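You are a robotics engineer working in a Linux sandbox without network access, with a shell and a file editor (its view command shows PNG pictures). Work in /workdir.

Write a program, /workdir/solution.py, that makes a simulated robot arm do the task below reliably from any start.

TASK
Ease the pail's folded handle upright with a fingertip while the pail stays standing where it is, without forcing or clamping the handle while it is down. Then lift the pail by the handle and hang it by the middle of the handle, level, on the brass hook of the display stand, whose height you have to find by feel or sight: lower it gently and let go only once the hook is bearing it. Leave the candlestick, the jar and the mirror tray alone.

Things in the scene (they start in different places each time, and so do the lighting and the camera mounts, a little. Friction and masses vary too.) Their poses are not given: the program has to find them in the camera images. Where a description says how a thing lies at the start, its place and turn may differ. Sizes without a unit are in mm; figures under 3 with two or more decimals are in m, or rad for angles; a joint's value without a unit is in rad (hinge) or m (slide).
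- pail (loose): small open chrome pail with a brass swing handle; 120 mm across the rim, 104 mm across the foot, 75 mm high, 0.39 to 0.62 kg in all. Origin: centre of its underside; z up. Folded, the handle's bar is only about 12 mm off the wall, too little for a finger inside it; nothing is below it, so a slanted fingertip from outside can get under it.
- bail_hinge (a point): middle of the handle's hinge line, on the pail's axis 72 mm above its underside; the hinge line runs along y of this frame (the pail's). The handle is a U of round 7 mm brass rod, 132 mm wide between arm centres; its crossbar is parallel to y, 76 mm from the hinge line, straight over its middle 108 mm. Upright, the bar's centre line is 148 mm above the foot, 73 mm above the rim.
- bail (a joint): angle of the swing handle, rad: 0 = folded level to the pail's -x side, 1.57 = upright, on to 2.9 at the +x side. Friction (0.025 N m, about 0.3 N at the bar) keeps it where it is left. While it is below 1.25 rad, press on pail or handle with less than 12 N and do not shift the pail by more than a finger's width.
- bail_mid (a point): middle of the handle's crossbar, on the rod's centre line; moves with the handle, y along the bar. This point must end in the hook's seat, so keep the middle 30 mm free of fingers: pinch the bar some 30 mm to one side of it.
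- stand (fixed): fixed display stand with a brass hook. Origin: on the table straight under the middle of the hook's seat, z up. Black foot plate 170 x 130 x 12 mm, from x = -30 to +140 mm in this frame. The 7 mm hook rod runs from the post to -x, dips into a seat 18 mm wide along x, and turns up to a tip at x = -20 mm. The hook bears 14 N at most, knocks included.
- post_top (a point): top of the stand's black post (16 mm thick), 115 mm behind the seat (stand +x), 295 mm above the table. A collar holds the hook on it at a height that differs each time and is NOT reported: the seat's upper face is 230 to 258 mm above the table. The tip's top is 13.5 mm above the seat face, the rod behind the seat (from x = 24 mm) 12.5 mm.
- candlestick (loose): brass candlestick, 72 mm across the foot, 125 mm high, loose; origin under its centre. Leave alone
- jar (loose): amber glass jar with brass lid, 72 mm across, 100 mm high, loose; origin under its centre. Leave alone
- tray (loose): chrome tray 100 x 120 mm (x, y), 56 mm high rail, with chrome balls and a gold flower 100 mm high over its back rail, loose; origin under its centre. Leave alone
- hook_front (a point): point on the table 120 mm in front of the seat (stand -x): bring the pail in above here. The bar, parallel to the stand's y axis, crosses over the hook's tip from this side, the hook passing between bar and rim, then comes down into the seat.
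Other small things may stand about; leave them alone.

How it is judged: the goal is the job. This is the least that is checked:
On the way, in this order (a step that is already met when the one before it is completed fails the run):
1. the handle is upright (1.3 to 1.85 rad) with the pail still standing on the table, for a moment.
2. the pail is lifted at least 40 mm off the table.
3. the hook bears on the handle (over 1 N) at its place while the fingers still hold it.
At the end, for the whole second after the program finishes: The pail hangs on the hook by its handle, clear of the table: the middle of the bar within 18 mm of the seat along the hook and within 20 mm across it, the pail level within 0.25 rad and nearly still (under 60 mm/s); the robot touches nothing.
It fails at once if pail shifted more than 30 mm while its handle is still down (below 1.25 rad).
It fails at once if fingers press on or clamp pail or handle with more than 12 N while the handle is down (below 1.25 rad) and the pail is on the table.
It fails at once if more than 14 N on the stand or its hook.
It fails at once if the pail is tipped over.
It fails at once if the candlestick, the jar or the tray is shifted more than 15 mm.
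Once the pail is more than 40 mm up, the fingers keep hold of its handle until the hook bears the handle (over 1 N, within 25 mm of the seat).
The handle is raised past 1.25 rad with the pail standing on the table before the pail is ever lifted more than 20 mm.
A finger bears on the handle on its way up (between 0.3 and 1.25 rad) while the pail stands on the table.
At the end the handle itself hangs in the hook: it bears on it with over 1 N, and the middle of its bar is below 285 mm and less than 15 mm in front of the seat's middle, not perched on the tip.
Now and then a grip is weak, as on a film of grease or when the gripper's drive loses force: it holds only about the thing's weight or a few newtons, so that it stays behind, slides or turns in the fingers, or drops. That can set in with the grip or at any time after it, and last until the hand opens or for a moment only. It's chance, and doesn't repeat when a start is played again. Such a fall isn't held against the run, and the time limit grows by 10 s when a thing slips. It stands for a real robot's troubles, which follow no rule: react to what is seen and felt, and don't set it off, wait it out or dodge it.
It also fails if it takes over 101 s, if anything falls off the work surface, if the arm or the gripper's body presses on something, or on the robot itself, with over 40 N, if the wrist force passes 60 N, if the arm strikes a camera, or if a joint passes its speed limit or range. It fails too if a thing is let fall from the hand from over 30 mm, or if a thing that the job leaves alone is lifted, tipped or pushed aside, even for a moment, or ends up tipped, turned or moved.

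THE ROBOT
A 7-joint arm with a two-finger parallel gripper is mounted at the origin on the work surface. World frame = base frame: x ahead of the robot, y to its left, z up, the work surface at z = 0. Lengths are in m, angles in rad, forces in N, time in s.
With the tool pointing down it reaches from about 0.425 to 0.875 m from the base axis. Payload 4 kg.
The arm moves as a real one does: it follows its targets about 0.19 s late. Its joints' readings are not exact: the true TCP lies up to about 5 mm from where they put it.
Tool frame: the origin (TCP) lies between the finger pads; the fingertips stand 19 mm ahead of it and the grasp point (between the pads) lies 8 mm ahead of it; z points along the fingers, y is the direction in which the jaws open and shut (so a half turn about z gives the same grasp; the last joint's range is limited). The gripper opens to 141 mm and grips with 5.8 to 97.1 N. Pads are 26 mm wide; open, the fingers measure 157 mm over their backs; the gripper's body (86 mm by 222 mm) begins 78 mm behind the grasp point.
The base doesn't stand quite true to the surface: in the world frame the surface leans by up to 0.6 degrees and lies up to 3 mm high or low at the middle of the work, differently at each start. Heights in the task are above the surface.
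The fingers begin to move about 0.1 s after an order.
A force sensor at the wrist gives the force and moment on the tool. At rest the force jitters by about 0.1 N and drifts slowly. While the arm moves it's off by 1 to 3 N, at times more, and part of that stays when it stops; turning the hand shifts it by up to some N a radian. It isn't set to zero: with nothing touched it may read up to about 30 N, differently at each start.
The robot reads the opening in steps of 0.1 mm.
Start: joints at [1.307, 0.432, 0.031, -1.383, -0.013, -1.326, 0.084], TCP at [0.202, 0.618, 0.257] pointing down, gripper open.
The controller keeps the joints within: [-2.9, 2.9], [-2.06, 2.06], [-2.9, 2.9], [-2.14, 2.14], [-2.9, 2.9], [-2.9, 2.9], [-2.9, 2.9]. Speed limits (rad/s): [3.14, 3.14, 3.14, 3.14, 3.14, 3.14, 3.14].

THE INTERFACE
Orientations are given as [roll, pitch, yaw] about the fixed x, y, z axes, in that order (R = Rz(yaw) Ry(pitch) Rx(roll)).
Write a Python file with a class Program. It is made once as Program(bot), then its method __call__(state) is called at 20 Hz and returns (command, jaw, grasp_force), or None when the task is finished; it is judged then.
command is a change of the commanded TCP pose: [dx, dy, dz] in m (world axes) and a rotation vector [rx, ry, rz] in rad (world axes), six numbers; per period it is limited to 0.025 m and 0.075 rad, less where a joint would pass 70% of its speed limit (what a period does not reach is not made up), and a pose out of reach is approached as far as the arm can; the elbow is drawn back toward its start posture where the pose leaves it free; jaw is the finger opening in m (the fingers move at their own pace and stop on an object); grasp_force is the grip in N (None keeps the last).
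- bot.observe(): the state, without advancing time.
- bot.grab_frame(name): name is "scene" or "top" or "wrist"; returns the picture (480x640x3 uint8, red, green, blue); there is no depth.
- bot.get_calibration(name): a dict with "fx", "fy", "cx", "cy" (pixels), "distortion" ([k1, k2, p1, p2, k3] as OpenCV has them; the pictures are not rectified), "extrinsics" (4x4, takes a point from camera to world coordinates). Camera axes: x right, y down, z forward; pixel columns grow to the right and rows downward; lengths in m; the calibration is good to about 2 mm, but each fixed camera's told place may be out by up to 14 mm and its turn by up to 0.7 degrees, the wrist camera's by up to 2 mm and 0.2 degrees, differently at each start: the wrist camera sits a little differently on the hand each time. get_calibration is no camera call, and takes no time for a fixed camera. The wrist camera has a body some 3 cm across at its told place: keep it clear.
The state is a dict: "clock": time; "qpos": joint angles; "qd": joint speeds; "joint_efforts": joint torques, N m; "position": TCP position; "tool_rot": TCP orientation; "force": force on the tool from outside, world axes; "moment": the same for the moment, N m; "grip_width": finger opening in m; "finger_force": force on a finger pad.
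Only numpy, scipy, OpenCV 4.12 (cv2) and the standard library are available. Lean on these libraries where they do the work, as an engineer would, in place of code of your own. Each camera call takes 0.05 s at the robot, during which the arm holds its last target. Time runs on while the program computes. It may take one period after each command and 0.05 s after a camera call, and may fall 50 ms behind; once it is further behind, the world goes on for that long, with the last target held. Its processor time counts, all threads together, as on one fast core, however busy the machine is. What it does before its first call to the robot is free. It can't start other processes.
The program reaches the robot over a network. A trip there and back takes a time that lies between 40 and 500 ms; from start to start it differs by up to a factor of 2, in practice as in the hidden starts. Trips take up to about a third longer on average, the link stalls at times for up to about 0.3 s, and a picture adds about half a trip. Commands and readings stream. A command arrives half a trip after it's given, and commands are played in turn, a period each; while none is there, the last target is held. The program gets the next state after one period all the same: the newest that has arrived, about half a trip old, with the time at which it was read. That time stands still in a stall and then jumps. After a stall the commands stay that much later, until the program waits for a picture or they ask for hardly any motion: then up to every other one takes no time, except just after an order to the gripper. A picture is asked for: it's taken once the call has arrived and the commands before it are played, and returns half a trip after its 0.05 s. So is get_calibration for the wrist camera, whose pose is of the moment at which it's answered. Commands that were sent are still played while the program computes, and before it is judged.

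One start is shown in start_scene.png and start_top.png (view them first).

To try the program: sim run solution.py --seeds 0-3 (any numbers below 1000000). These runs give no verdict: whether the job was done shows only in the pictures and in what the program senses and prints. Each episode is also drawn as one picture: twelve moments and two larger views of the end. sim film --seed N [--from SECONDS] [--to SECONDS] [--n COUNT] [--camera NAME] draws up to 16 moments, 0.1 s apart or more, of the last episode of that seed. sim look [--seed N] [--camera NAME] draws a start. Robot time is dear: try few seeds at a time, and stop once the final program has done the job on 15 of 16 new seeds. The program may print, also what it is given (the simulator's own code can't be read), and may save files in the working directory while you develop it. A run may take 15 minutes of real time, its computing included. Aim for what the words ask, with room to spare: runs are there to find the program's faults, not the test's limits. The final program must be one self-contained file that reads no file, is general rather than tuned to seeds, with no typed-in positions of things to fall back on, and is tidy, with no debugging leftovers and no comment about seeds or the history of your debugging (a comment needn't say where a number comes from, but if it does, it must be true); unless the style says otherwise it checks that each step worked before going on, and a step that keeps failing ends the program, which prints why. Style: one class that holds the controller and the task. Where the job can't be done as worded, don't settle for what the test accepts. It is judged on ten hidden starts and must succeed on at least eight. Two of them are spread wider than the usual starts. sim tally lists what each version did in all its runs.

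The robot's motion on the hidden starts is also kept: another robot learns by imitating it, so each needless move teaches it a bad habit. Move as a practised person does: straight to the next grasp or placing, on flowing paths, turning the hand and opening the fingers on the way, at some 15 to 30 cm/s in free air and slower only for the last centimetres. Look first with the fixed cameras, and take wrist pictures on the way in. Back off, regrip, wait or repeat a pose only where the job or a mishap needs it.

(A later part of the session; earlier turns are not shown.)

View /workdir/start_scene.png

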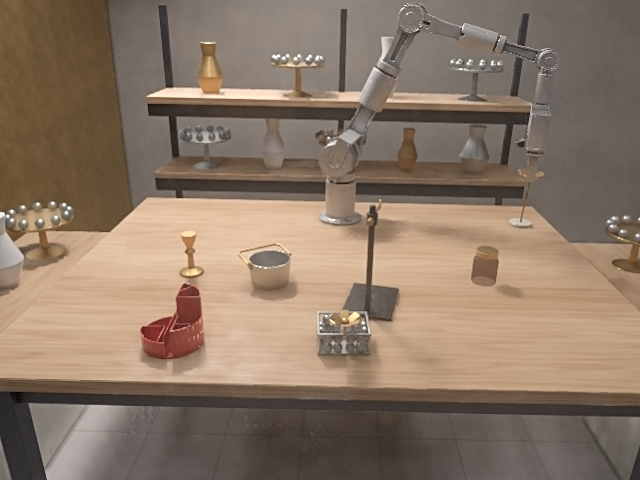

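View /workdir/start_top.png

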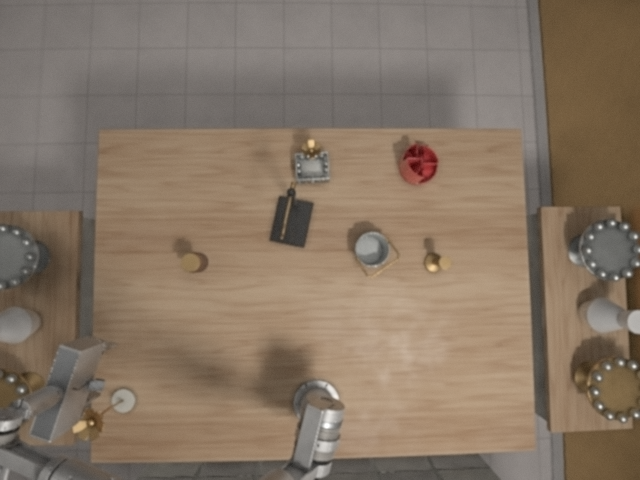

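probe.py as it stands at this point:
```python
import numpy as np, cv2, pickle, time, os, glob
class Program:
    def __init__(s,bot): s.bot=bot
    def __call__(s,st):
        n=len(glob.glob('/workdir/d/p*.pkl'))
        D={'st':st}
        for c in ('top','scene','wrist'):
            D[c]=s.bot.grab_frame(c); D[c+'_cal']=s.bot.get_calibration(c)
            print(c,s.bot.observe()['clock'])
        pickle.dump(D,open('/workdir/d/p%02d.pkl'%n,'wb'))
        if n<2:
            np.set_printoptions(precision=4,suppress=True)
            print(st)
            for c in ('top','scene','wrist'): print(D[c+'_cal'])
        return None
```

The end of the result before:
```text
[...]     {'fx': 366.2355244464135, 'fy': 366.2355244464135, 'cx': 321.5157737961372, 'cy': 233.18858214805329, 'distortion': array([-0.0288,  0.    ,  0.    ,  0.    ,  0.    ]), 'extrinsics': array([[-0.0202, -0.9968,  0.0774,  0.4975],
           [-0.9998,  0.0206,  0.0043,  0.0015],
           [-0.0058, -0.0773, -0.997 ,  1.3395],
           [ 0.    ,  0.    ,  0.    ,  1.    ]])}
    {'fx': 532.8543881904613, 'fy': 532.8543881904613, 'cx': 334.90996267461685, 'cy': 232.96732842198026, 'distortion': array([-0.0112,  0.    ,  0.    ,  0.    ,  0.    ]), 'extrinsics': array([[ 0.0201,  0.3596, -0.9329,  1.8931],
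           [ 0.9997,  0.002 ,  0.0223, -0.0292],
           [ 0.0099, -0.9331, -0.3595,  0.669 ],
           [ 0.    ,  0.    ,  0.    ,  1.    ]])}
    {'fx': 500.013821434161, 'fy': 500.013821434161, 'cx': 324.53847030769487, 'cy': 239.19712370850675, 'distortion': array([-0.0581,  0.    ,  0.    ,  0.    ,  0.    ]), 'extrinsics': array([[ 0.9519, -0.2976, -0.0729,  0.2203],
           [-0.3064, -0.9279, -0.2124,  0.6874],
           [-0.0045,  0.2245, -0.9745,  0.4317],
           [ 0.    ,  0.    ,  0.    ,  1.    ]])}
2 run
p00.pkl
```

```bash
cd /workdir; rm d/*; cat > probe.py <<'E'
import numpy as np, cv2, pickle
class Program:
    def __init__(s,bot): s.bot=bot
    def __call__(s,st):
        D={'st':st}
        for c in ('top','scene','wrist'):
            D[c]=s.bot.grab_frame(c); D[c+'_cal']=s.bot.get_calibration(c)
        k='%06d'%(abs(st['force'][0])*1e5%1e6)
        print('KEY',k)
        pickle.dump(D,open('/workdir/d/k%s.pkl'%k,'wb'))
        return None
E
sim run probe.py --seeds 0-19 > log; awk '/^seed/{s=$2+0} /KEY/{printf "mv d/k%s.pkl d/p%02d.pkl\n",$2,s}' log | sh; ls d pics
cat > m.py <<'E'
import pickle,cv2,numpy as np,glob
T=[pickle.load(open(f,'rb')) for f in sorted(glob.glob('d/p*.pkl'))]
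def mont(L,n): return np.vstack([np.hstack(L[i:i+n]) for i in range(0,len(L),n)])[...,::-1]
cv2.imwrite('a.png',mont([t['top'][110:400,120:520] for t in T],4))
cv2.imwrite('b.png',mont([t['scene'][150:400,120:560] for t in T],4))
E
python3 m.py
```

View /workdir/a.png

View /workdir/b.png

```text
d:
p00.pkl
p01.pkl
p02.pkl
p03.pkl
p04.pkl
p05.pkl
p06.pkl
p07.pkl
p08.pkl
p09.pkl
p10.pkl
p11.pkl
p12.pkl
p13.pkl
p14.pkl
p15.pkl
p16.pkl
p17.pkl
p18.pkl
p19.pkl

pics:
look_1.png
look_2.png
look_3.png
look_4.png
```

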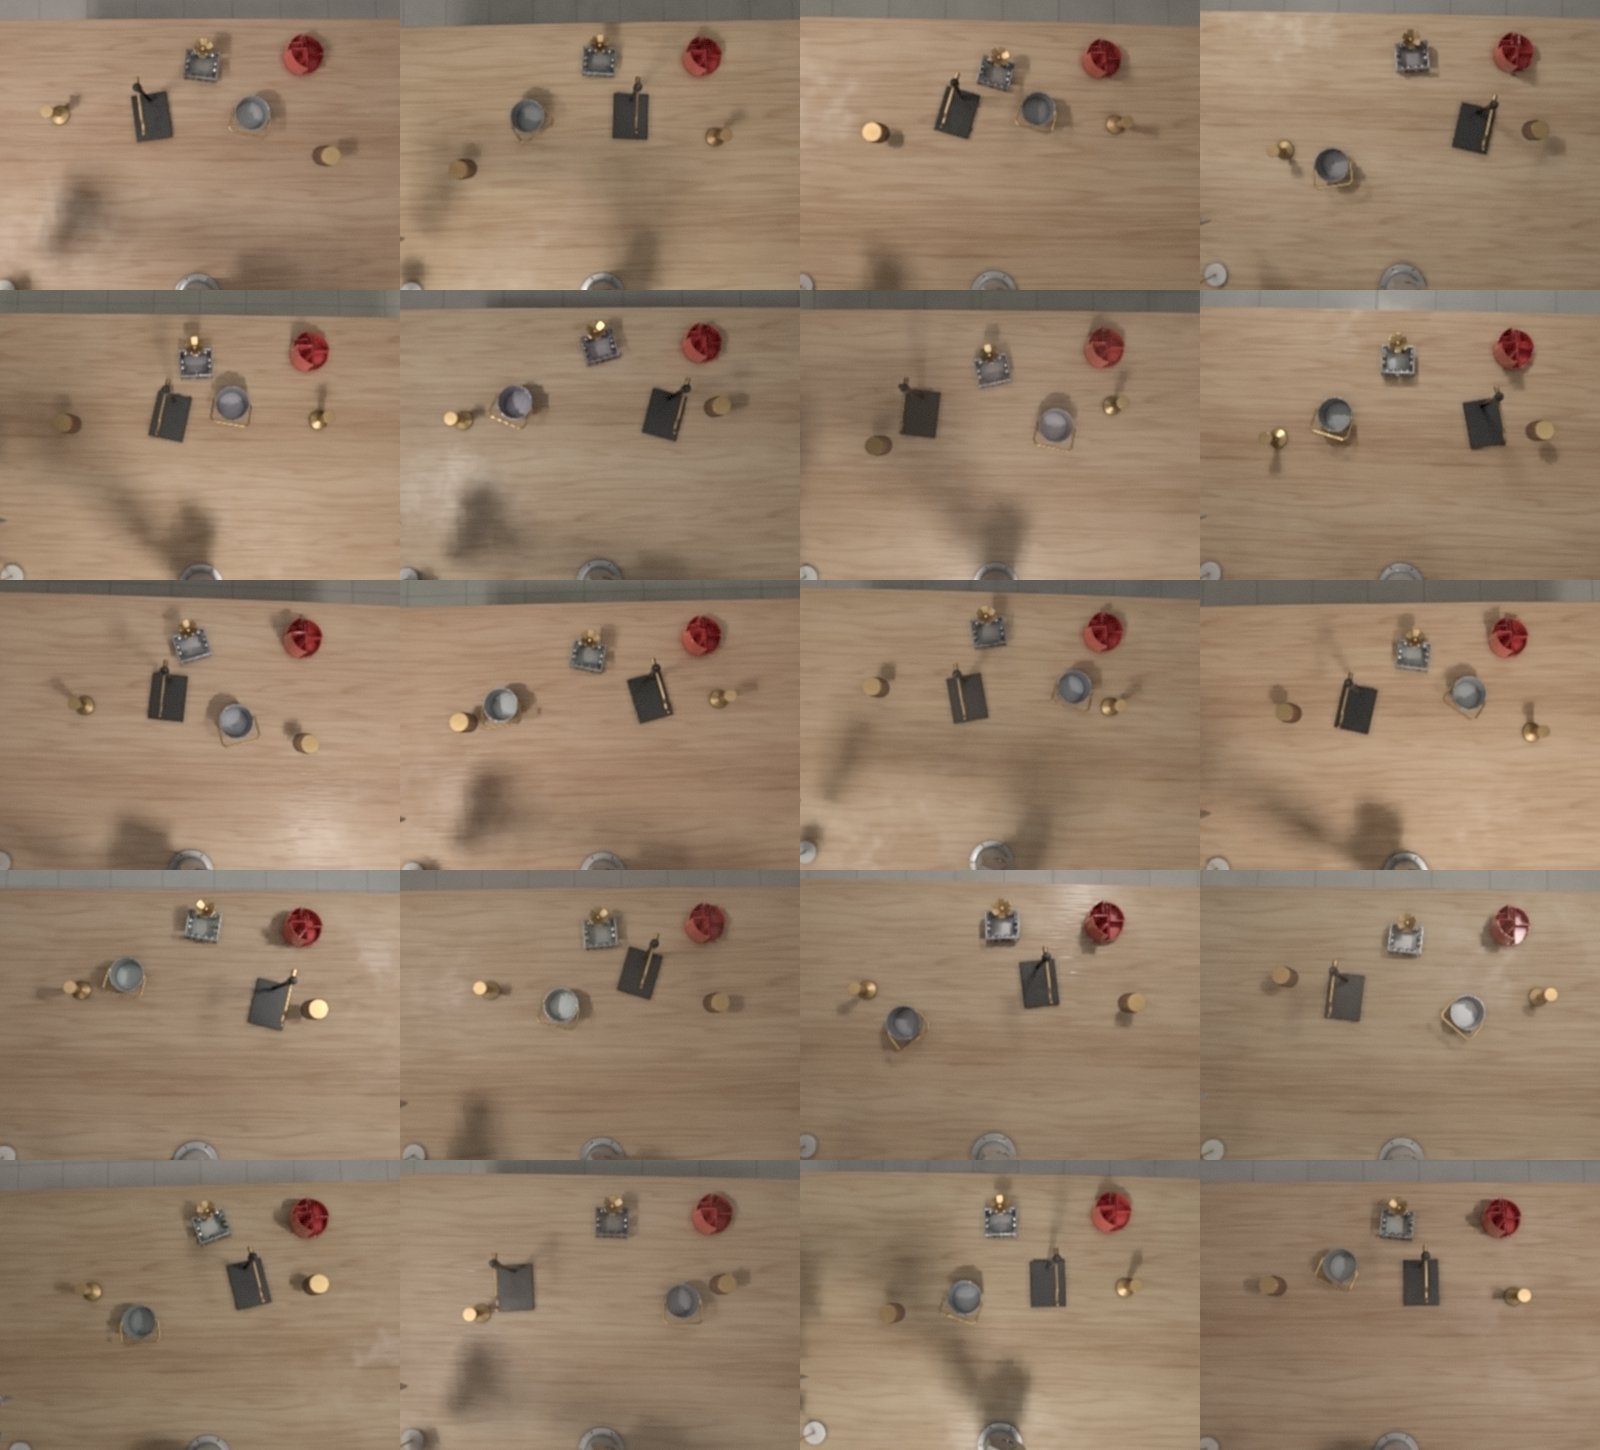

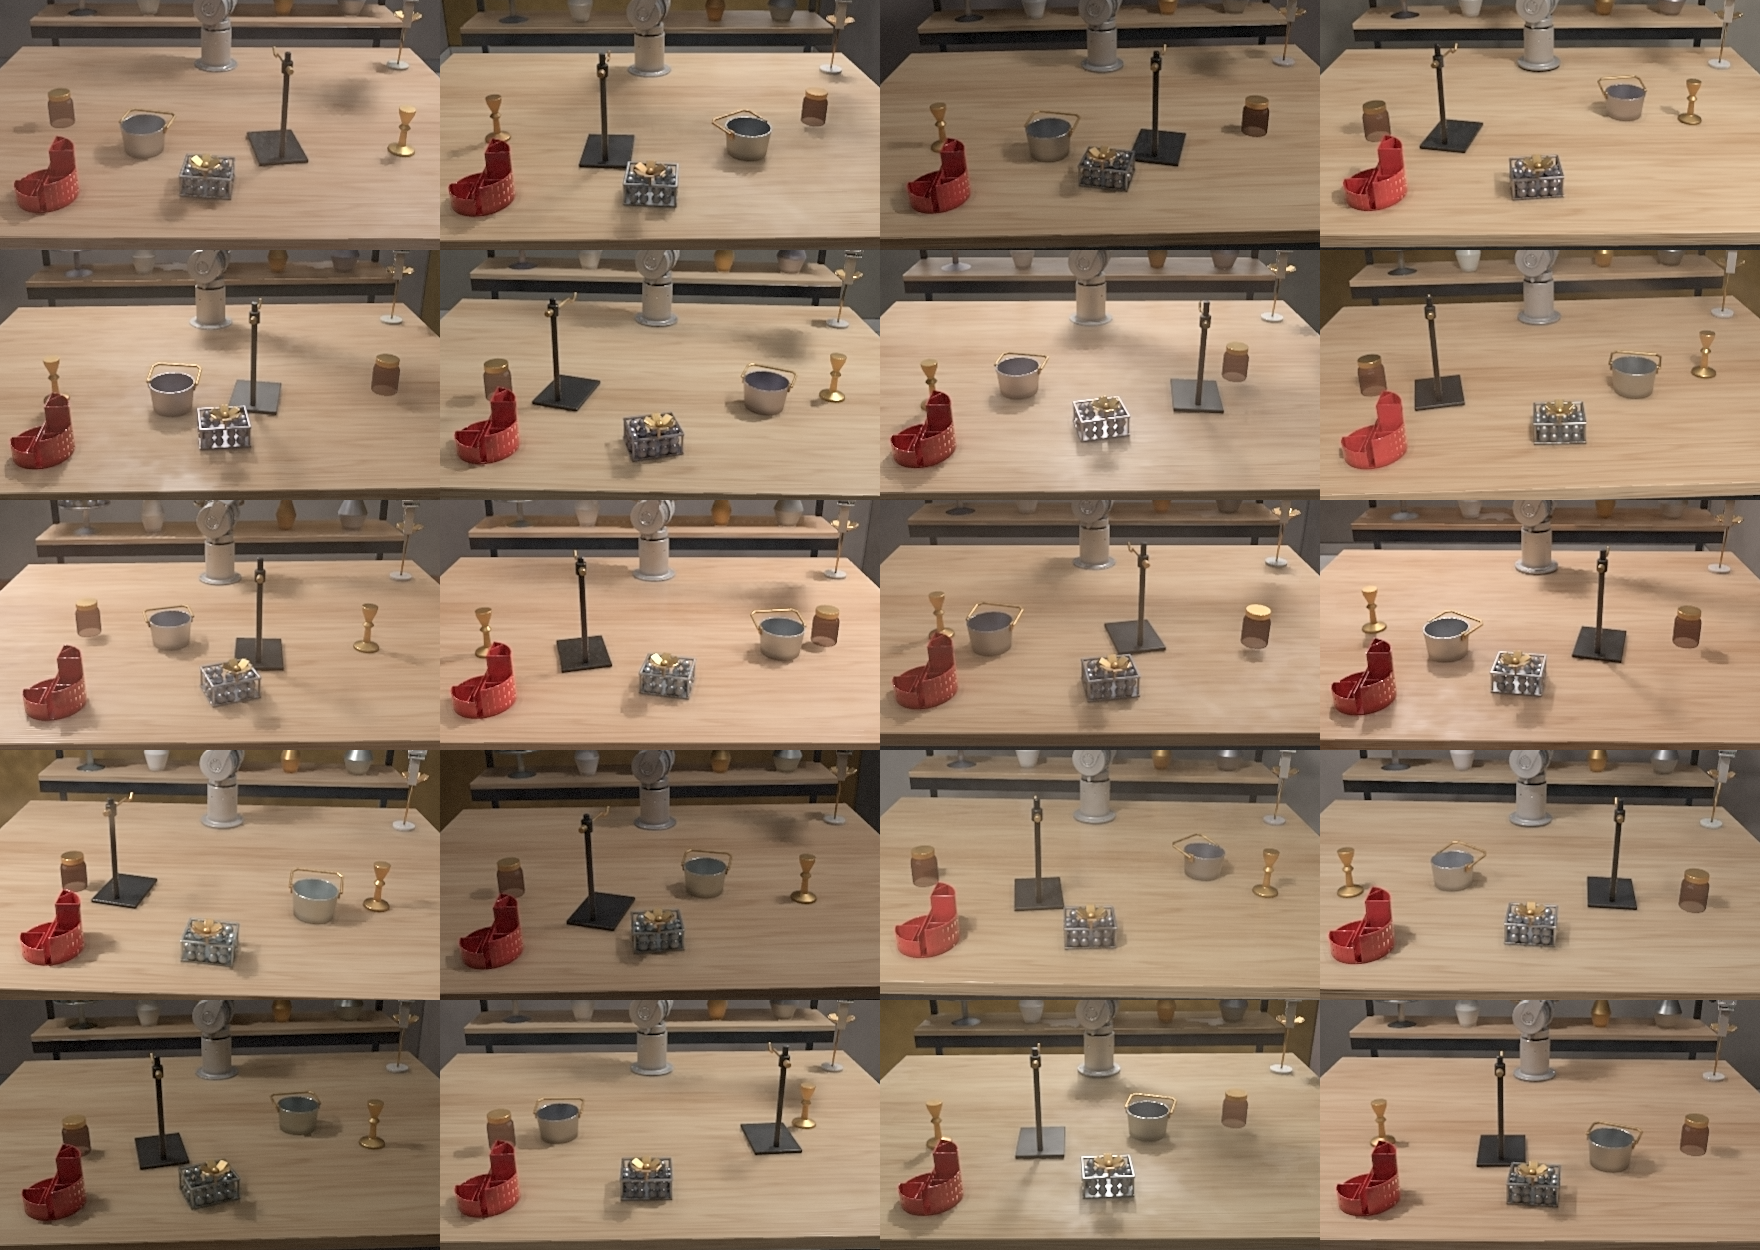

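```bash
cd /workdir; cat > ex.py <<'E'
import numpy as np, cv2, pickle
from scipy.spatial.transform import Rotation as Ro
def ori(yaw,tilt=0,az=0):
    return Ro.from_rotvec(-tilt*np.array([-np.sin(az),np.cos(az),0]))*Ro.from_euler('xyz',[np.pi,0,yaw])
class Program:
    def __init__(s,bot):
        s.bot=bot; s.g=None; s.log=[]; s.pics=[]; s.jaw=0.14
    def __call__(s,st):
        s.st=st
        if s.g is None:
            s.p=st['position'].copy(); s.R=Ro.from_euler('xyz',st['tool_rot']); s.g=s.task()
        s.log.append((dict(st),s.p.copy(),s.R.as_rotvec(),len(s.pics)))
        c=next(s.g,None)
        if c is None:
            pickle.dump((s.log,s.pics),open('/workdir/d/ex.pkl','wb')); return None
        return c,s.jaw,20
    def to(s,p,R):
        c=np.r_[p-s.p,(R*s.R.inv()).as_rotvec()]; s.p=np.array(p); s.R=R; return c
    def mv(s,p,R=None,T=1.5):
        p=np.array(p);p0,R0=s.p,s.R; R=R0 if R is None else R; w=(R*R0.inv()).as_rotvec(); n=int(T*20)
        for i in range(1,n+1):
            u=i/n;u=u*u*(3-2*u); yield s.to(p0+u*(p-p0),Ro.from_rotvec(u*w)*R0)
    def wait(s,n):
        for i in range(n): yield np.zeros(6)
    def pic(s,c='wrist'):
        yield from s.wait(12)
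        im=s.bot.grab_frame(c); st=s.bot.observe(); s.pics.append((im,s.bot.get_calibration(c),st,c))
    def task(s):
        yield from s.wait(10)
        yield from s.mv([.42,.3,.33],ori(1.57),2.2)
        yield from s.mv([.48,.1,.30],ori(1.57),1.5)
        yield from s.pic()
        yield from s.mv([.57,-.22,.24],ori(1.57),2)
        yield from s.pic()
        s.jaw=0.06
        yield from s.mv([.58,-.21,.18],ori(1.57,.3,0),1.5)
        yield from s.pic(); yield from s.pic('scene')
        s.jaw=0.0
        yield from s.mv([.50,-.1,.2],ori(.6,.3,2),2)
        yield from s.pic()
        yield from s.mv([.48,-.05,.03],ori(1.57),2)
        yield from s.pic('scene')
        f0=s.st['force'][2]
        while s.st['force'][2]-f0<6 and s.p[2]>0: yield s.to(s.p-[0,0,.0002],s.R)
        yield from s.wait(15)
        yield from s.mv([.5,-.02,.2],ori(1.0,.4,-1.5),2)
        yield from s.wait(15)
E
sim run ex.py --seeds 0; cat > m.py <<'E'
import pickle,cv2,numpy as np
L,P=pickle.load(open('d/ex.pkl','rb'))
def mont(L,n): return np.vstack([np.hstack(L[i:i+n]) for i in range(0,len(L),n)])[...,::-1]
cv2.imwrite('a.png',mont([p[0] for p in P],3))
E
python3 m.py
```

View /workdir/a.png

```text
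seed 0: ran (25.44 s)
  peaks (forces smoothed over 0.04 s; joint_speed as a share of its limit): {'wrist_N': 18.75, 'joint_speed': 0.27}
seed 0 drawn, picture: /workdir/pics/film_23_0.png
1 run
```

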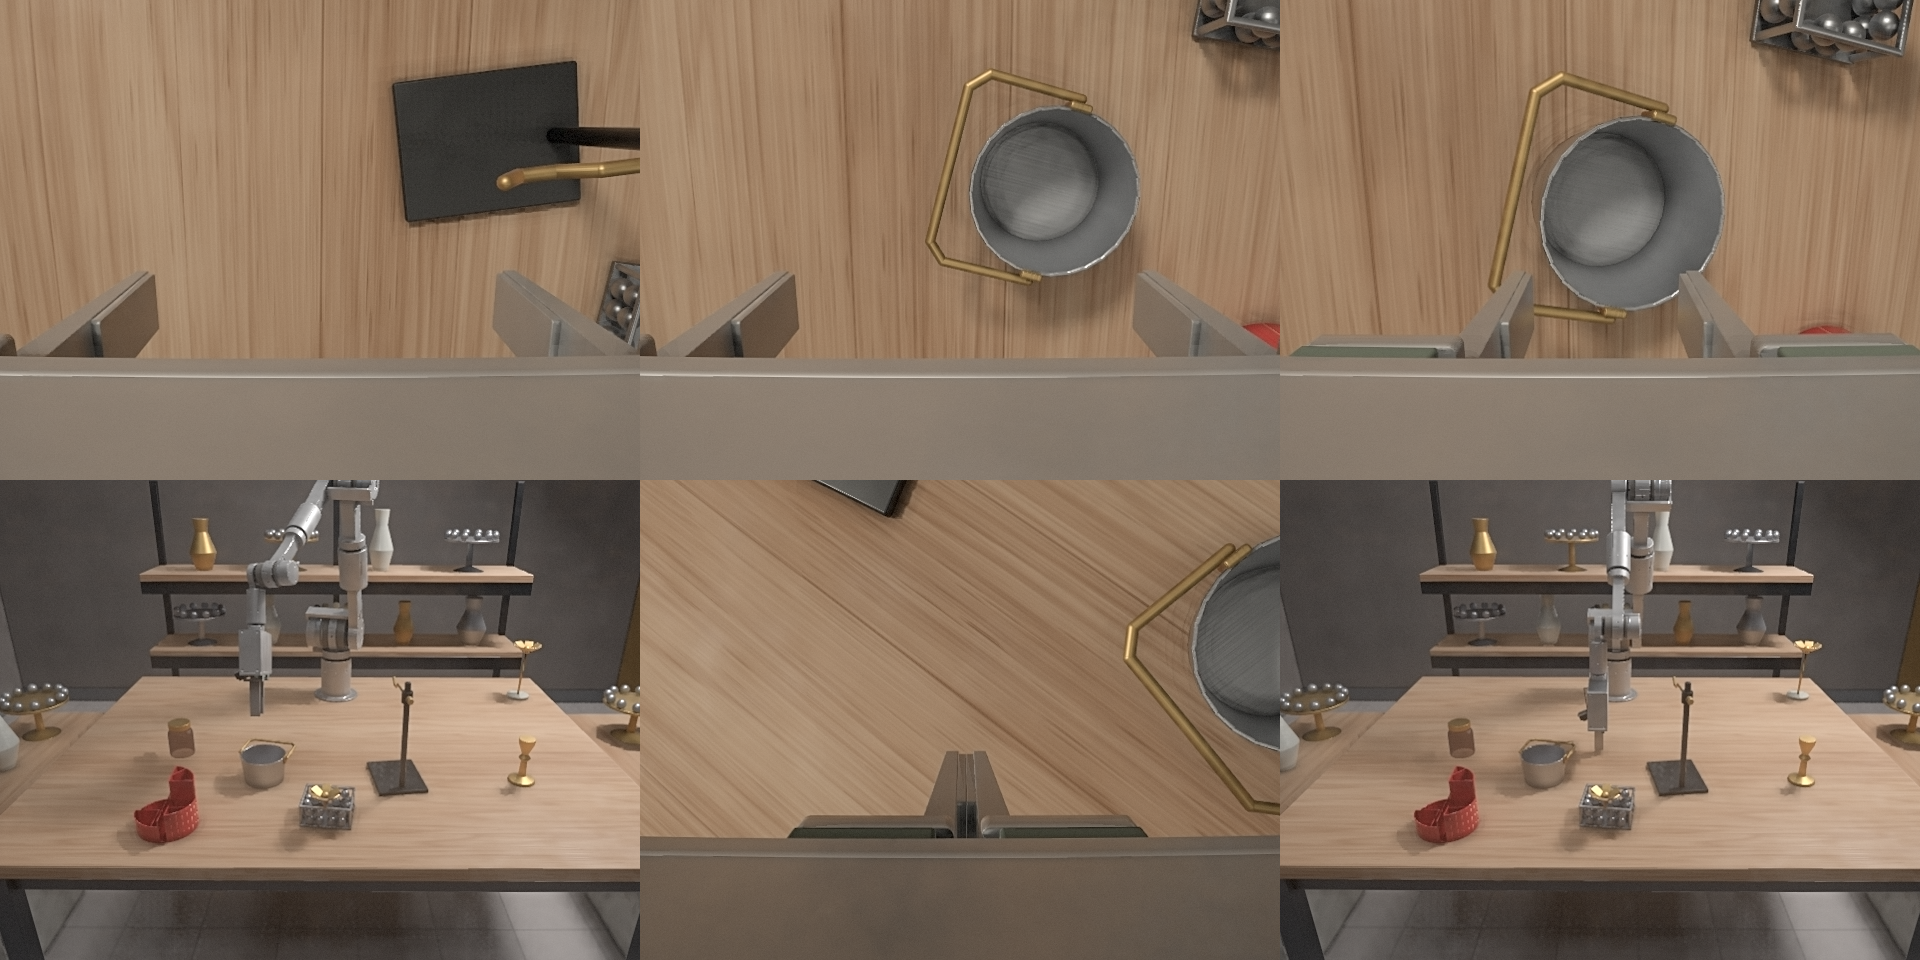

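```bash
cd /workdir; cat > k.py <<'E'
import pickle,numpy as np
from scipy.spatial.transform import Rotation as Ro
from scipy.optimize import least_squares
np.set_printoptions(precision=4,suppress=True,linewidth=170)
L,P=pickle.load(open('d/ex.pkl','rb'))
Q=np.array([l[0]['qpos'] for l in L]);X=np.array([l[0]['position'] for l in L]);R=Ro.from_euler('xyz',[l[0]['tool_rot'] for l in L])
print(Q.min(0),Q.max(0))
import itertools
best=[]
for sg in itertools.product([1,-1],repeat=6):
  ax=np.array([[0,0,1],[0,1,0],[0,0,1],[0,1,0],[0,0,1],[0,1,0],[0,0,1]])*np.r_[1,sg][:,None]
  Rs=[];C=Ro.identity(len(Q))
  for i in range(7): C=C*Ro.from_rotvec(Q[:,i:i+1]*ax[i]);Rs.append(C)
  D=C.inv()*R; e=(D*D.mean().inv()).magnitude().mean(); best.append((e,sg,D.mean().as_rotvec(),Rs))
best.sort(key=lambda b:b[0]);print([b[:3] for b in best[:2]])
Rs=[r.as_matrix() for r in best[0][3]]
A=np.concatenate([Rs[0][:,:,[0,1,2]],Rs[1][:,:,[0,2]],Rs[2][:,:,[0,1]],Rs[3][:,:,[0,2]],Rs[4][:,:,[0,1]],Rs[5][:,:,[0,2]],Rs[6][:,:,[0,1]]],2).reshape(-1,15)
x,*r=np.linalg.lstsq(A,X.ravel(),rcond=None);print(x,np.abs(A@x-X.ravel()).max())
for im,cal,st,c in P:
  if c=='wrist':
    Rt=Ro.from_euler('xyz',st['tool_rot']);E=cal['extrinsics']
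    print(Rt.inv().apply(E[:3,3]-st['position']),(Rt.inv()*Ro.from_matrix(E[:3,:3])).as_rotvec())
for i,(s,p,r,n) in enumerate(L):
  if i%6==0 or (i>len(L)-125 and i<len(L)-50): print(i,n,round(s['clock'],3),p,(s['position']-p)*1e3,s['force'],s['moment'],s['grip_width'])
E
python3 k.py
```

```text
[-0.2617  0.1393 -0.3379 -2.0563 -0.3372 -1.3996 -2.0208] [ 1.3062  0.4374  0.0368 -1.3833  0.269  -0.669   0.0857]
[(np.float64(8.846575442296144e-16), (1, 1, -1, 1, -1, 1), array([0.    , 0.    , 3.1416])), (np.float64(0.1644849760401428), (1, 1, -1, -1, -1, 1), array([ 0.1392,  0.0186, -3.0933]))]
[-0.      0.0725  0.2428  0.      0.5132 -0.     -0.0677 -0.      0.4439  0.     -0.0527  0.      0.3427  0.      0.    ] 1.9984014443252818e-15
[ 0.0701  0.0001 -0.1779] [-0.1756 -0.175   1.5627]
[ 0.0704 -0.0003 -0.1783] [-0.1759 -0.1744  1.5623]
[ 0.0703 -0.0001 -0.1779] [-0.1758 -0.1755  1.5619]
[ 0.0704  0.0001 -0.1778] [-0.1758 -0.1756  1.5619]
0 0 0.0 [0.2016 0.6191 0.2541] [0. 0. 0.] [  4.2497   8.1173 -13.5932] [ 0.1996 -0.2583 -0.0951] 0.140492
6 0 0.267 [0.2016 0.6191 0.2541] [0.0331 0.0487 0.0533] [  4.238    8.0192 -13.6281] [ 0.2041 -0.2514 -0.1012] 0.14007999999999998
12 0 0.567 [0.2029 0.6172 0.2545] [-1.2737  1.9704 -0.3936] [  4.2081   7.9328 -13.6547] [ 0.2038 -0.2373 -0.091 ] 0.139977
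18 0 0.85 [0.2206 0.5913 0.2607] [-18.5784  26.9998  -4.6972] [  4.3652   8.275  -13.3486] [ 0.2814 -0.2531 -0.1021] 0.139977
24 0 1.142 [0.2539 0.5427 0.2722] [-33.2192  48.0875  -8.1912] [  3.881    9.1703 -13.6299] [ 0.2312 -0.2343 -0.0855] 0.139977
30 0 1.458 [0.296  0.4812 0.2869] [-39.8028  59.2969 -10.2618] [  3.4198   8.2436 -14.4665] [ 0.2013 -0.2309 -0.0977] 0.139977
36 0 1.767 [0.3403 0.4165 0.3023] [-40.3436  61.9653 -10.4337] [  2.5004  10.4894 -14.5935] [ 0.2176 -0.2105 -0.09  ] 0.139977
42 0 2.067 [0.3801 0.3583 0.3161] [-36.1358  55.8724  -8.9148] [  2.812    7.5628 -14.101 ] [ 0.1976 -0.2149 -0.0695] 0.139977
48 0 2.367 [0.4089 0.3162 0.3261] [-24.9737  39.0402  -5.5427] [  1.4876   8.3786 -13.9636] [ 0.2096 -0.199  -0.0666] 0.139977
54 0 2.658 [0.42 0.3  0.33] [-10.1404  11.1583  -2.2777] [  2.1904   7.9399 -13.7272] [ 0.2108 -0.1965 -0.0939] 0.139977
60 0 2.958 [0.4262 0.2792 0.3269] [-5.2769 17.3747  5.5393] [  1.6839   8.535  -13.4097] [ 0.2666 -0.1867 -0.0638] 0.139977
66 0 3.258 [0.4411 0.2296 0.3194] [-14.3072  49.892   11.7257] [  2.1922   8.807  -13.2966] [ 0.2652 -0.154  -0.087 ] 0.139977
72 0 3.567 [0.4589 0.1704 0.3106] [-15.6028  55.9088  12.5432] [  1.6349   7.0106 -13.7847] [ 0.2554 -0.1333 -0.0815] 0.139977
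78 0 3.867 [0.4738 0.1208 0.3031] [-12.8893  47.128   11.4179] [  2.5022   8.6025 -14.2002] [ 0.2324 -0.1747 -0.0745] 0.139977
84 0 4.158 [0.48 0.1  0.3 ] [-4.8681 17.6518  9.7939] [  1.9771   6.1784 -14.0574] [ 0.2361 -0.158  -0.0811] 0.139977
90 0 4.467 [0.48 0.1  0.3 ] [-0.1276 -1.4118  4.4747] [  1.763    8.625  -14.0921] [ 0.2196 -0.1747 -0.0787] 0.139977
96 0 4.767 [0.48 0.1  0.3 ] [ 0.4681 -0.1864  2.8141] [  1.3123   7.8746 -13.5883] [ 0.2281 -0.162  -0.0826] 0.139977
102 1 5.35 [0.4855 0.0806 0.2964] [-4.106  16.6042  6.4424] [  1.5569   8.9312 -13.1541] [ 0.2757 -0.1595 -0.087 ] 0.139977
108 1 5.633 [0.4994 0.0309 0.287 ] [-11.8489  44.7088  13.7941] [  0.593    9.3912 -13.3456] [ 0.2978 -0.1571 -0.0769] 0.139977
114 1 5.942 [ 0.5183 -0.0361  0.2745] [-18.7818  60.3887  13.8436] [  2.6802   8.7066 -12.9318] [ 0.2859 -0.1693 -0.0616] 0.139977
120 1 6.242 [ 0.5383 -0.1074  0.2611] [-20.0262  65.3475  14.6739] [  0.4957   7.9613 -13.0538] [ 0.2554 -0.1699 -0.0753] 0.139977
126 1 6.542 [ 0.5559 -0.17    0.2494] [-18.0848  57.499   13.3299] [  0.4827   7.0461 -13.605 ] [ 0.2322 -0.1881 -0.0735] 0.139977
132 1 6.85 [ 0.5675 -0.211   0.2417] [-13.6917  31.4529   9.4776] [  3.0741   7.9289 -12.4623] [ 0.234  -0.1745 -0.0742] 0.139977
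138 1 7.133 [ 0.57 -0.22  0.24] [-3.5247  4.8114  4.7656] [  1.3666   8.1781 -12.7983] [ 0.2023 -0.1756 -0.0834] 0.139977
144 1 7.442 [ 0.57 -0.22  0.24] [ 0.8973 -0.7072  3.2015] [  1.5539   8.3919 -13.7986] [ 0.2154 -0.1715 -0.0745] 0.139977
150 2 8.017 [ 0.5701 -0.2199  0.2392] [ 2.0937 -0.3729  4.1616] [  1.4534   7.9145 -13.631 ] [ 0.2359 -0.176  -0.083 ] 0.139977
156 2 8.317 [ 0.5718 -0.2182  0.2295] [-1.2642 -2.741  11.9542] [  1.5752   8.0833 -13.1535] [ 0.2305 -0.1638 -0.0799] 0.11535999999999999
162 2 8.608 [ 0.5745 -0.2155  0.213 ] [-2.6923 -4.1811 18.1728] [  1.7945   7.3528 -14.5582] [ 0.2334 -0.0906 -0.0735] 0.07395399999999999
168 2 8.925 [ 0.5774 -0.2126  0.1956] [-2.8896 -4.2221 19.078 ] [  1.1248   7.99   -13.0496] [ 0.2401  0.0799 -0.0236] 0.060049
174 2 9.225 [ 0.5795 -0.2105  0.1829] [-2.3195 -3.3566 14.8318] [  1.3602   8.0842 -14.48  ] [ 0.2213  0.2487 -0.0178] 0.060049
180 2 9.525 [ 0.58 -0.21  0.18] [-0.6387 -1.9002  6.2156] [  1.9079   8.3918 -14.2577] [0.2518 0.3566 0.0191] 0.060049
186 2 9.825 [ 0.58 -0.21  0.18] [ 0.7201 -1.4732  3.6163] [  2.0368   7.9874 -13.8092] [ 0.253   0.3395 -0.0027] 0.060049
192 3 10.442 [ 0.58 -0.21  0.18] [ 0.9159 -1.3354  3.4054] [  1.8576   8.2244 -13.5691] [0.2513 0.3796 0.0185] 0.060049
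198 3 10.75 [ 0.58 -0.21  0.18] [ 0.889  -1.4046  3.4091] [  1.7893   8.1559 -13.6271] [0.243  0.3746 0.0123] 0.060049
204 4 11.242 [ 0.5794 -0.2092  0.1801] [ 1.4589 -2.2417  3.2685] [  1.9253   8.1619 -13.7527] [0.2407 0.3694 0.0222] 0.060049
210 4 11.55 [ 0.5717 -0.1986  0.1821] [  6.1828 -11.9002   0.5516] [  2.1891   8.1759 -14.1148] [0.2407 0.3298 0.0165] 0.034196
216 4 11.842 [ 0.5575 -0.179   0.1856] [ 11.6556 -21.0371   1.0877] [  2.5976   7.363  -13.1099] [ 0.1818  0.2208 -0.0037] 0.000824
222 4 12.15 [ 0.54  -0.155  0.19 ] [ 15.4171 -22.7391   0.594 ] [  5.4304   7.7278 -13.4661] [ 0.1216  0.0251 -0.0433] 0.000412
228 4 12.442 [ 0.5225 -0.131   0.1944] [ 16.2202 -23.1479   0.3826] [  4.5141   8.4037 -11.9807] [ 0.022  -0.1807 -0.0986] 0.000412
234 4 12.742 [ 0.5083 -0.1114  0.1979] [ 14.7518 -19.7817   0.9321] [  6.6757   6.401  -11.9631] [-0.1687 -0.3387 -0.1316] 0.000412
240 4 13.05 [ 0.5006 -0.1008  0.1999] [  8.0889 -11.7212   2.4862] [  8.2418   5.6055 -12.5268] [-0.3437 -0.4572 -0.189 ] 0.000412
246 4 13.35 [ 0.5 -0.1  0.2] [ 1.7086 -2.8695  3.8111] [  8.8044   5.7676 -12.6227] [-0.4248 -0.4783 -0.2131] 0.000412
252 4 13.65 [ 0.5 -0.1  0.2] [ 1.4872 -1.1671  3.4607] [  8.3919   5.5985 -13.0003] [-0.4366 -0.4937 -0.188 ] 0.000412
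258 5 14.217 [ 0.4994 -0.0986  0.1952] [ 1.771  -2.8825  7.6002] [  8.7136   5.6911 -12.7814] [-0.4499 -0.531  -0.211 ] 0.000412
264 5 14.5 [ 0.4969 -0.0922  0.1734] [ 3.0061 -7.6624 23.2193] [  8.7713   6.5504 -11.9287] [-0.4035 -0.5157 -0.1969] 0.000412
270 5 14.817 [ 0.493  -0.0824  0.1402] [  3.9267 -12.4277  33.151 ] [  7.0692   7.0798 -11.7184] [-0.3102 -0.5029 -0.1676] 0.000412
276 5 15.108 [ 0.4885 -0.0713  0.1023] [  4.6269 -13.9843  38.5138] [  5.8213   8.371  -11.6742] [-0.1677 -0.4665 -0.1458] 0.000412
282 5 15.417 [ 0.4843 -0.0608  0.0667] [  5.0236 -11.262   37.1744] [  4.6227   7.2378 -11.5956] [-0.0056 -0.3814 -0.1124] 0.000412
288 5 15.717 [ 0.4812 -0.053   0.0403] [ 4.5811 -8.7964 30.2904] [  3.676    8.4194 -12.3294] [ 0.134  -0.3035 -0.1083] 0.000412
294 5 16.008 [ 0.48 -0.05  0.03] [ 3.1015 -3.7736 16.2672] [  1.3534   8.38   -12.5385] [ 0.1919 -0.182  -0.0801] 0.000412
300 5 16.317 [ 0.48 -0.05  0.03] [ 1.2377 -1.1521  4.7731] [  1.612    8.3609 -13.5688] [ 0.2449 -0.1582 -0.0713] 0.000412
306 5 16.608 [ 0.48 -0.05  0.03] [ 0.2971 -1.6803  3.275 ] [  1.8199   8.3682 -13.6837] [ 0.2434 -0.1813 -0.0826] 0.000412
312 6 17.117 [ 0.48   -0.05    0.0288] [ 0.1539 -1.4598  4.1011] [  1.8248   8.416  -13.1318] [ 0.2371 -0.1679 -0.0804] 0.000412
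318 6 17.408 [ 0.48   -0.05    0.0276] [ 0.7434 -1.4367  4.4721] [  1.7313   8.1137 -13.7707] [ 0.2244 -0.1855 -0.077 ] 0.000412
324 6 17.708 [ 0.48   -0.05    0.0264] [ 0.8603 -1.4286  4.5237] [  1.1844   8.0374 -13.8426] [ 0.2257 -0.1683 -0.0866] 0.000412
325 6 17.758 [ 0.48   -0.05    0.0262] [ 0.8643 -1.4259  4.5274] [  1.2883   8.1803 -13.8129] [ 0.2516 -0.1607 -0.0866] 0.000412
326 6 17.808 [ 0.48  -0.05   0.026] [ 0.8746 -1.4296  4.5295] [  1.4303   8.2082 -13.7128] [ 0.2368 -0.1571 -0.0856] 0.000412
327 6 17.85 [ 0.48   -0.05    0.0258] [ 0.8756 -1.4332  4.5647] [  1.5223   8.4614 -13.8783] [ 0.2499 -0.158  -0.0737] 0.000412
328 6 17.917 [ 0.48   -0.05    0.0256] [ 0.8775 -1.4277  4.497 ] [  1.5828   8.487  -13.7306] [ 0.2422 -0.1589 -0.079 ] 0.000412
329 6 17.95 [ 0.48   -0.05    0.0254] [ 0.8761 -1.431   4.5638] [  1.5118   8.5838 -13.5137] [ 0.2367 -0.1591 -0.0851] 0.000412
330 6 18.017 [ 0.48   -0.05    0.0252] [ 0.8865 -1.4263  4.5027] [  1.3806   8.3516 -13.7292] [ 0.2461 -0.172  -0.0792] 0.000412
331 6 18.058 [ 0.48  -0.05   0.025] [ 0.8863 -1.4302  4.5341] [  1.6648   8.2827 -13.5905] [ 0.2404 -0.1656 -0.0835] 0.000412
332 6 18.108 [ 0.48   -0.05    0.0248] [ 0.8814 -1.4275  4.5334] [  1.6343   8.3442 -13.5499] [ 0.2241 -0.1775 -0.0733] 0.000412
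333 6 18.158 [ 0.48   -0.05    0.0246] [ 0.886  -1.4301  4.534 ] [  1.6594   8.2572 -13.6497] [ 0.244  -0.1623 -0.0803] 0.000412
334 6 18.208 [ 0.48   -0.05    0.0244] [ 0.8875 -1.4262  4.5357] [  1.4326   8.2038 -13.731 ] [ 0.2338 -0.1702 -0.0702] 0.000412
335 6 18.25 [ 0.48   -0.05    0.0242] [ 0.8859 -1.4273  4.5682] [  1.3772   8.0658 -13.6467] [ 0.2392 -0.1709 -0.081 ] 0.000412
336 6 18.3 [ 0.48  -0.05   0.024] [ 0.8914 -1.433   4.5702] [  1.964    8.1432 -13.5067] [ 0.2397 -0.1533 -0.0862] 0.000412
337 6 18.358 [ 0.48   -0.05    0.0238] [ 0.887  -1.4307  4.5314] [  1.7013   8.1111 -13.3364] [ 0.225  -0.1678 -0.0735] 0.000412
338 6 18.375 [ 0.48   -0.05    0.0236] [ 0.8901 -1.4304  4.6688] [  1.7454   8.2423 -13.3393] [ 0.2368 -0.1677 -0.074 ] 0.000412
339 6 18.375 [ 0.48   -0.05    0.0234] [ 0.8901 -1.4304  4.8688] [  1.7454   8.2423 -13.3393] [ 0.2368 -0.1677 -0.074 ] 0.000412
340 6 18.508 [ 0.48   -0.05    0.0232] [ 0.8874 -1.4303  4.535 ] [  1.6501   8.1888 -13.439 ] [ 0.2282 -0.1674 -0.0773] 0.000412
341 6 18.558 [ 0.48  -0.05   0.023] [ 0.8806 -1.4275  4.5464] [  1.4555   8.1472 -13.1822] [ 0.225  -0.1736 -0.07  ] 0.000412
342 6 18.6 [ 0.48   -0.05    0.0228] [ 0.8747 -1.4237  4.6315] [  1.5073   8.2643 -13.346 ] [ 0.2458 -0.1623 -0.0856] 0.000412
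343 6 18.658 [ 0.48   -0.05    0.0226] [ 0.8896 -1.4297  4.682 ] [  1.8056   8.2035 -13.6251] [ 0.2356 -0.1694 -0.075 ] 0.000412
344 6 18.717 [ 0.48   -0.05    0.0224] [ 0.8958 -1.4319  4.7036] [  1.6791   8.2263 -13.4236] [ 0.2414 -0.1569 -0.0871] 0.000412
345 6 18.75 [ 0.48   -0.05    0.0222] [ 0.895  -1.4355  4.7928] [  1.6367   8.1271 -13.4274] [ 0.2497 -0.1636 -0.0823] 0.000412
346 6 18.817 [ 0.48  -0.05   0.022] [ 0.8966 -1.4348  4.7528] [  1.5892   8.6138 -13.477 ] [ 0.2369 -0.1633 -0.065 ] 0.000412
347 6 18.858 [ 0.48   -0.05    0.0218] [ 0.8905 -1.4357  4.7895] [  1.6998   8.4872 -13.5549] [ 0.2167 -0.1626 -0.0875] 0.000412
348 6 18.917 [ 0.48   -0.05    0.0216] [ 0.8915 -1.4341  4.7628] [  1.887    8.2073 -13.5459] [ 0.2347 -0.1751 -0.0837] 0.000412
349 6 18.958 [ 0.48   -0.05    0.0214] [ 0.8885 -1.4347  4.7964] [  1.8409   8.1777 -13.4828] [ 0.2309 -0.1765 -0.0661] 0.000412
350 6 19.008 [ 0.48   -0.05    0.0212] [ 0.8852 -1.4319  4.7988] [  1.6845   7.955  -13.7378] [ 0.2319 -0.1652 -0.0715] 0.000412
351 6 19.058 [ 0.48  -0.05   0.021] [ 0.8859 -1.4319  4.8011] [  1.7487   7.9812 -13.4459] [ 0.2217 -0.1572 -0.0732] 0.000412
352 6 19.117 [ 0.48   -0.05    0.0208] [ 0.8855 -1.4348  4.7666] [  1.7477   8.113  -13.302 ] [ 0.2336 -0.1705 -0.0835] 0.000412
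353 6 19.158 [ 0.48   -0.05    0.0206] [ 0.8871 -1.4327  4.8021] [  1.6326   8.1298 -13.4062] [ 0.2336 -0.1935 -0.0831] 0.000412
354 6 19.208 [ 0.48   -0.05    0.0204] [ 0.8892 -1.4315  4.803 ] [  1.6497   8.2734 -13.4524] [ 0.2346 -0.1728 -0.0983] 0.000412
355 6 19.258 [ 0.48   -0.05    0.0202] [ 0.8859 -1.429   4.8007] [  1.5365   8.322  -13.5857] [ 0.2286 -0.1591 -0.0794] 0.000412
356 6 19.3 [ 0.48 -0.05  0.02] [ 0.8872 -1.4313  4.8351] [  1.5143   8.2888 -13.5486] [ 0.2389 -0.1727 -0.0815] 0.000412
357 6 19.367 [ 0.48   -0.05    0.0198] [ 0.8863 -1.4313  4.7686] [  1.5591   8.1494 -13.8332] [ 0.2297 -0.1607 -0.0786] 0.000412
358 6 19.408 [ 0.48   -0.05    0.0196] [ 0.8876 -1.4302  4.8018] [  1.5806   8.2011 -13.7496] [ 0.2508 -0.1673 -0.0881] 0.000412
359 6 19.467 [ 0.48   -0.05    0.0194] [ 0.8819 -1.4334  4.7669] [  1.4903   8.2121 -13.6415] [ 0.2536 -0.1862 -0.0872] 0.000412
360 6 19.508 [ 0.48   -0.05    0.0192] [ 0.888  -1.4327  4.8032] [  1.7859   8.1636 -13.5344] [ 0.2306 -0.1771 -0.0925] 0.000412
361 6 19.558 [ 0.48  -0.05   0.019] [ 0.8837 -1.4348  4.8   ] [  1.9185   8.2557 -13.5205] [ 0.2372 -0.1654 -0.0882] 0.000412
362 6 19.617 [ 0.48   -0.05    0.0188] [ 0.8894 -1.4316  4.7713] [  1.9301   8.5126 -13.4962] [ 0.2366 -0.1672 -0.0823] 0.000412
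363 6 19.658 [ 0.48   -0.05    0.0186] [ 0.8878 -1.4288  4.8029] [  1.6944   8.6672 -13.4094] [ 0.2398 -0.1607 -0.0858] 0.000412
364 6 19.717 [ 0.48   -0.05    0.0184] [ 0.89   -1.433   4.7724] [  1.6137   8.3624 -13.2861] [ 0.2469 -0.1762 -0.0875] 0.000412
365 6 19.758 [ 0.48   -0.05    0.0182] [ 0.8909 -1.4308  4.8044] [  1.71     8.3805 -13.4089] [ 0.2528 -0.1765 -0.0794] 0.000412
366 6 19.792 [ 0.48  -0.05   0.018] [ 0.8861 -1.4309  4.8698] [  1.6427   8.4565 -13.4158] [ 0.2351 -0.1685 -0.0753] 0.000412
367 6 19.85 [ 0.48   -0.05    0.0178] [ 0.8857 -1.4335  4.8353] [  1.6028   8.2384 -13.5846] [ 0.2429 -0.16   -0.0767] 0.000412
368 6 19.9 [ 0.48   -0.05    0.0176] [ 0.8877 -1.4319  4.8375] [  1.4199   8.2943 -13.4132] [ 0.2382 -0.1649 -0.0769] 0.000412
369 6 19.958 [ 0.48   -0.05    0.0174] [ 0.887  -1.4326  4.8044] [  1.7209   8.3109 -13.1954] [ 0.257  -0.1522 -0.0784] 0.000412
370 6 20.008 [ 0.48   -0.05    0.0172] [ 0.886  -1.4347  4.8031] [  1.682    8.4434 -13.5142] [ 0.2532 -0.1684 -0.0899] 0.000412
371 6 20.058 [ 0.48  -0.05   0.017] [ 0.89   -1.4338  4.804 ] [  1.8169   8.387  -13.543 ] [ 0.2561 -0.1769 -0.0851] 0.000412
372 6 20.1 [ 0.48   -0.05    0.0168] [ 0.8858 -1.4342  4.8375] [  1.8032   8.2851 -13.3983] [ 0.24   -0.1704 -0.0786] 0.000412
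373 6 20.158 [ 0.48   -0.05    0.0166] [ 0.888  -1.4332  4.8048] [  1.7978   8.3068 -13.3419] [ 0.246  -0.1674 -0.0609] 0.000412
374 6 20.217 [ 0.48   -0.05    0.0164] [ 0.8875 -1.4353  4.7707] [  1.5425   8.3768 -13.3004] [ 0.2555 -0.1709 -0.0805] 0.000412
375 6 20.258 [ 0.48   -0.05    0.0162] [ 0.8893 -1.4372  4.8946] [  1.797    8.5048 -12.3508] [ 0.2682 -0.1514 -0.0826] 0.000412
376 6 20.308 [ 0.48  -0.05   0.016] [ 0.8874 -1.4374  5.066 ] [  1.6744   8.7528 -10.2682] [ 0.3175 -0.1518 -0.0809] 0.000412
377 6 20.35 [ 0.48   -0.05    0.0158] [ 0.8886 -1.434   5.2589] [ 1.7246  8.636  -9.4322] [ 0.3365 -0.1665 -0.068 ] 0.000412
378 6 20.417 [ 0.48   -0.05    0.0156] [ 0.8871 -1.433   5.4369] [ 1.7483  8.7383 -7.1166] [ 0.3529 -0.1421 -0.076 ] 0.000412
379 6 20.458 [ 0.48   -0.05    0.0156] [ 0.8847 -1.4347  5.4195] [ 1.0075  8.9896 -4.9204] [ 0.4284  0.0237 -0.0856] 0.000412
380 6 20.517 [ 0.48   -0.05    0.0156] [ 0.8941 -1.4372  5.4106] [ 0.3043  9.1813 -2.5797] [ 0.4816  0.1896 -0.0802] 0.000412
381 6 20.567 [ 0.48   -0.05    0.0156] [ 0.8936 -1.4359  5.3982] [-0.1243  9.3981 -0.7906] [ 0.5352  0.293  -0.078 ] 0.000412
382 6 20.617 [ 0.48   -0.05    0.0156] [ 0.8928 -1.4402  5.3884] [-0.5544  9.6262  1.0096] [ 0.5775  0.4088 -0.0812] 0.000412
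383 6 20.667 [ 0.48   -0.05    0.0156] [ 0.8986 -1.4418  5.3803] [-0.9787  9.811   2.5312] [ 0.6225  0.528  -0.0827] 0.000412
384 6 20.708 [ 0.48   -0.05    0.0156] [ 0.8935 -1.4369  5.3717] [-1.2264  9.9289  3.2185] [ 0.6598  0.5758 -0.0797] 0.000412
385 6 20.758 [ 0.48   -0.05    0.0156] [ 0.8967 -1.4377  5.3706] [-1.2968  9.8762  3.7822] [ 0.6527  0.6227 -0.0869] 0.000412
386 6 20.817 [ 0.48   -0.05    0.0156] [ 0.8921 -1.4374  5.3669] [-1.4695  9.9303  4.1091] [ 0.6743  0.627  -0.0835] 0.000412
387 6 20.867 [ 0.48   -0.05    0.0156] [ 0.9003 -1.4399  5.3707] [-1.6068  9.9889  4.2001] [ 0.6634  0.6455 -0.082 ] 0.000412
388 6 20.908 [ 0.48   -0.05    0.0156] [ 0.897 -1.442  5.369] [-1.6039  9.9828  4.3121] [ 0.6782  0.6547 -0.0721] 0.000412
389 6 20.967 [ 0.48   -0.05    0.0156] [ 0.8945 -1.4403  5.3674] [-1.6406  9.93    4.3511] [ 0.6642  0.6874 -0.0788] 0.000412
390 6 21.0 [ 0.48   -0.05    0.0156] [ 0.8965 -1.4435  5.3708] [-1.755   9.9203  4.488 ] [ 0.6835  0.6711 -0.0957] 0.000412
391 6 21.067 [ 0.48   -0.05    0.0156] [ 0.89   -1.4424  5.3654] [-1.7344  9.9799  4.5255] [ 0.6837  0.6934 -0.0802] 0.000412
392 6 21.108 [ 0.48   -0.05    0.0156] [ 0.8937 -1.4412  5.3657] [-1.7487  9.9     4.6607] [ 0.6655  0.6901 -0.0914] 0.000412
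393 6 21.167 [ 0.48   -0.05    0.0156] [ 0.8953 -1.4431  5.3664] [-1.8226 10.0189  4.6586] [ 0.6718  0.6969 -0.0911] 0.000412
394 6 21.208 [ 0.48   -0.0499  0.0159] [ 0.8629 -1.4957  5.0285] [-1.8707  9.9696  4.6261] [ 0.6797  0.7146 -0.0736] 0.000412
395 6 21.258 [ 0.4801 -0.0498  0.0169] [ 0.7497 -1.6589  4.0272] [-1.8244  9.9597  4.7238] [ 0.6869  0.7187 -0.0745] 0.000412
396 6 21.308 [ 0.4803 -0.0495  0.0186] [ 0.5731 -1.9185  2.4088] [-1.956   9.9881  4.669 ] [ 0.6921  0.7336 -0.0859] 0.000412
397 6 21.342 [ 0.4806 -0.0492  0.0208] [ 0.3326 -2.2829  0.2027] [-1.894   9.975   4.8172] [ 0.6938  0.7453 -0.079 ] 0.000412
398 6 21.408 [ 0.4809 -0.0487  0.0235] [ 0.0388 -2.7297 -2.5513] [-1.9495 10.222   4.5764] [ 0.6952  0.7024 -0.0772] 0.000412
402 6 21.608 [ 0.4826 -0.0461  0.0394] [ -1.7721  -5.3186 -18.2809] [  2.0541   9.1418 -12.5269] [ 0.4022 -0.2315 -0.0835] 0.000412
408 6 21.908 [ 0.4863 -0.0405  0.0739] [ -5.0953 -10.1654 -37.4775] [  2.3711   8.0889 -12.8199] [ 0.315  -0.1768 -0.072 ] 0.000412
414 6 22.15 [ 0.4907 -0.0339  0.1147] [ -6.6604 -12.4901 -53.0452] [  3.0061   8.3115 -15.4237] [ 0.3906 -0.186  -0.0609] 0.000412
420 6 22.508 [ 0.495  -0.0274  0.1542] [ -4.884   -7.4716 -49.987 ] [  3.4479   9.0669 -15.1118] [ 0.663  -0.1599 -0.0393] 0.000412
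426 6 22.808 [ 0.4984 -0.0224  0.185 ] [ -3.933   -9.4149 -45.1342] [  4.4829   7.6729 -16.175 ] [ 0.6583 -0.2009 -0.0343] 0.000412
432 6 23.1 [ 0.5    -0.0201  0.1997] [ -1.5012  -3.8545 -26.2924] [  4.7169   8.1569 -15.5066] [ 0.7877 -0.2193  0.0101] 0.000412
438 6 23.408 [ 0.5  -0.02  0.2 ] [ 0.6958 -0.822  -3.9006] [  6.2372   7.017  -15.8753] [ 0.8531 -0.2479  0.0115] 0.000412
444 6 23.708 [ 0.5  -0.02  0.2 ] [ 0.7275 -1.7597  2.8078] [  5.7177   6.4204 -16.0238] [ 0.8459 -0.2618  0.0042] 0.000412
```

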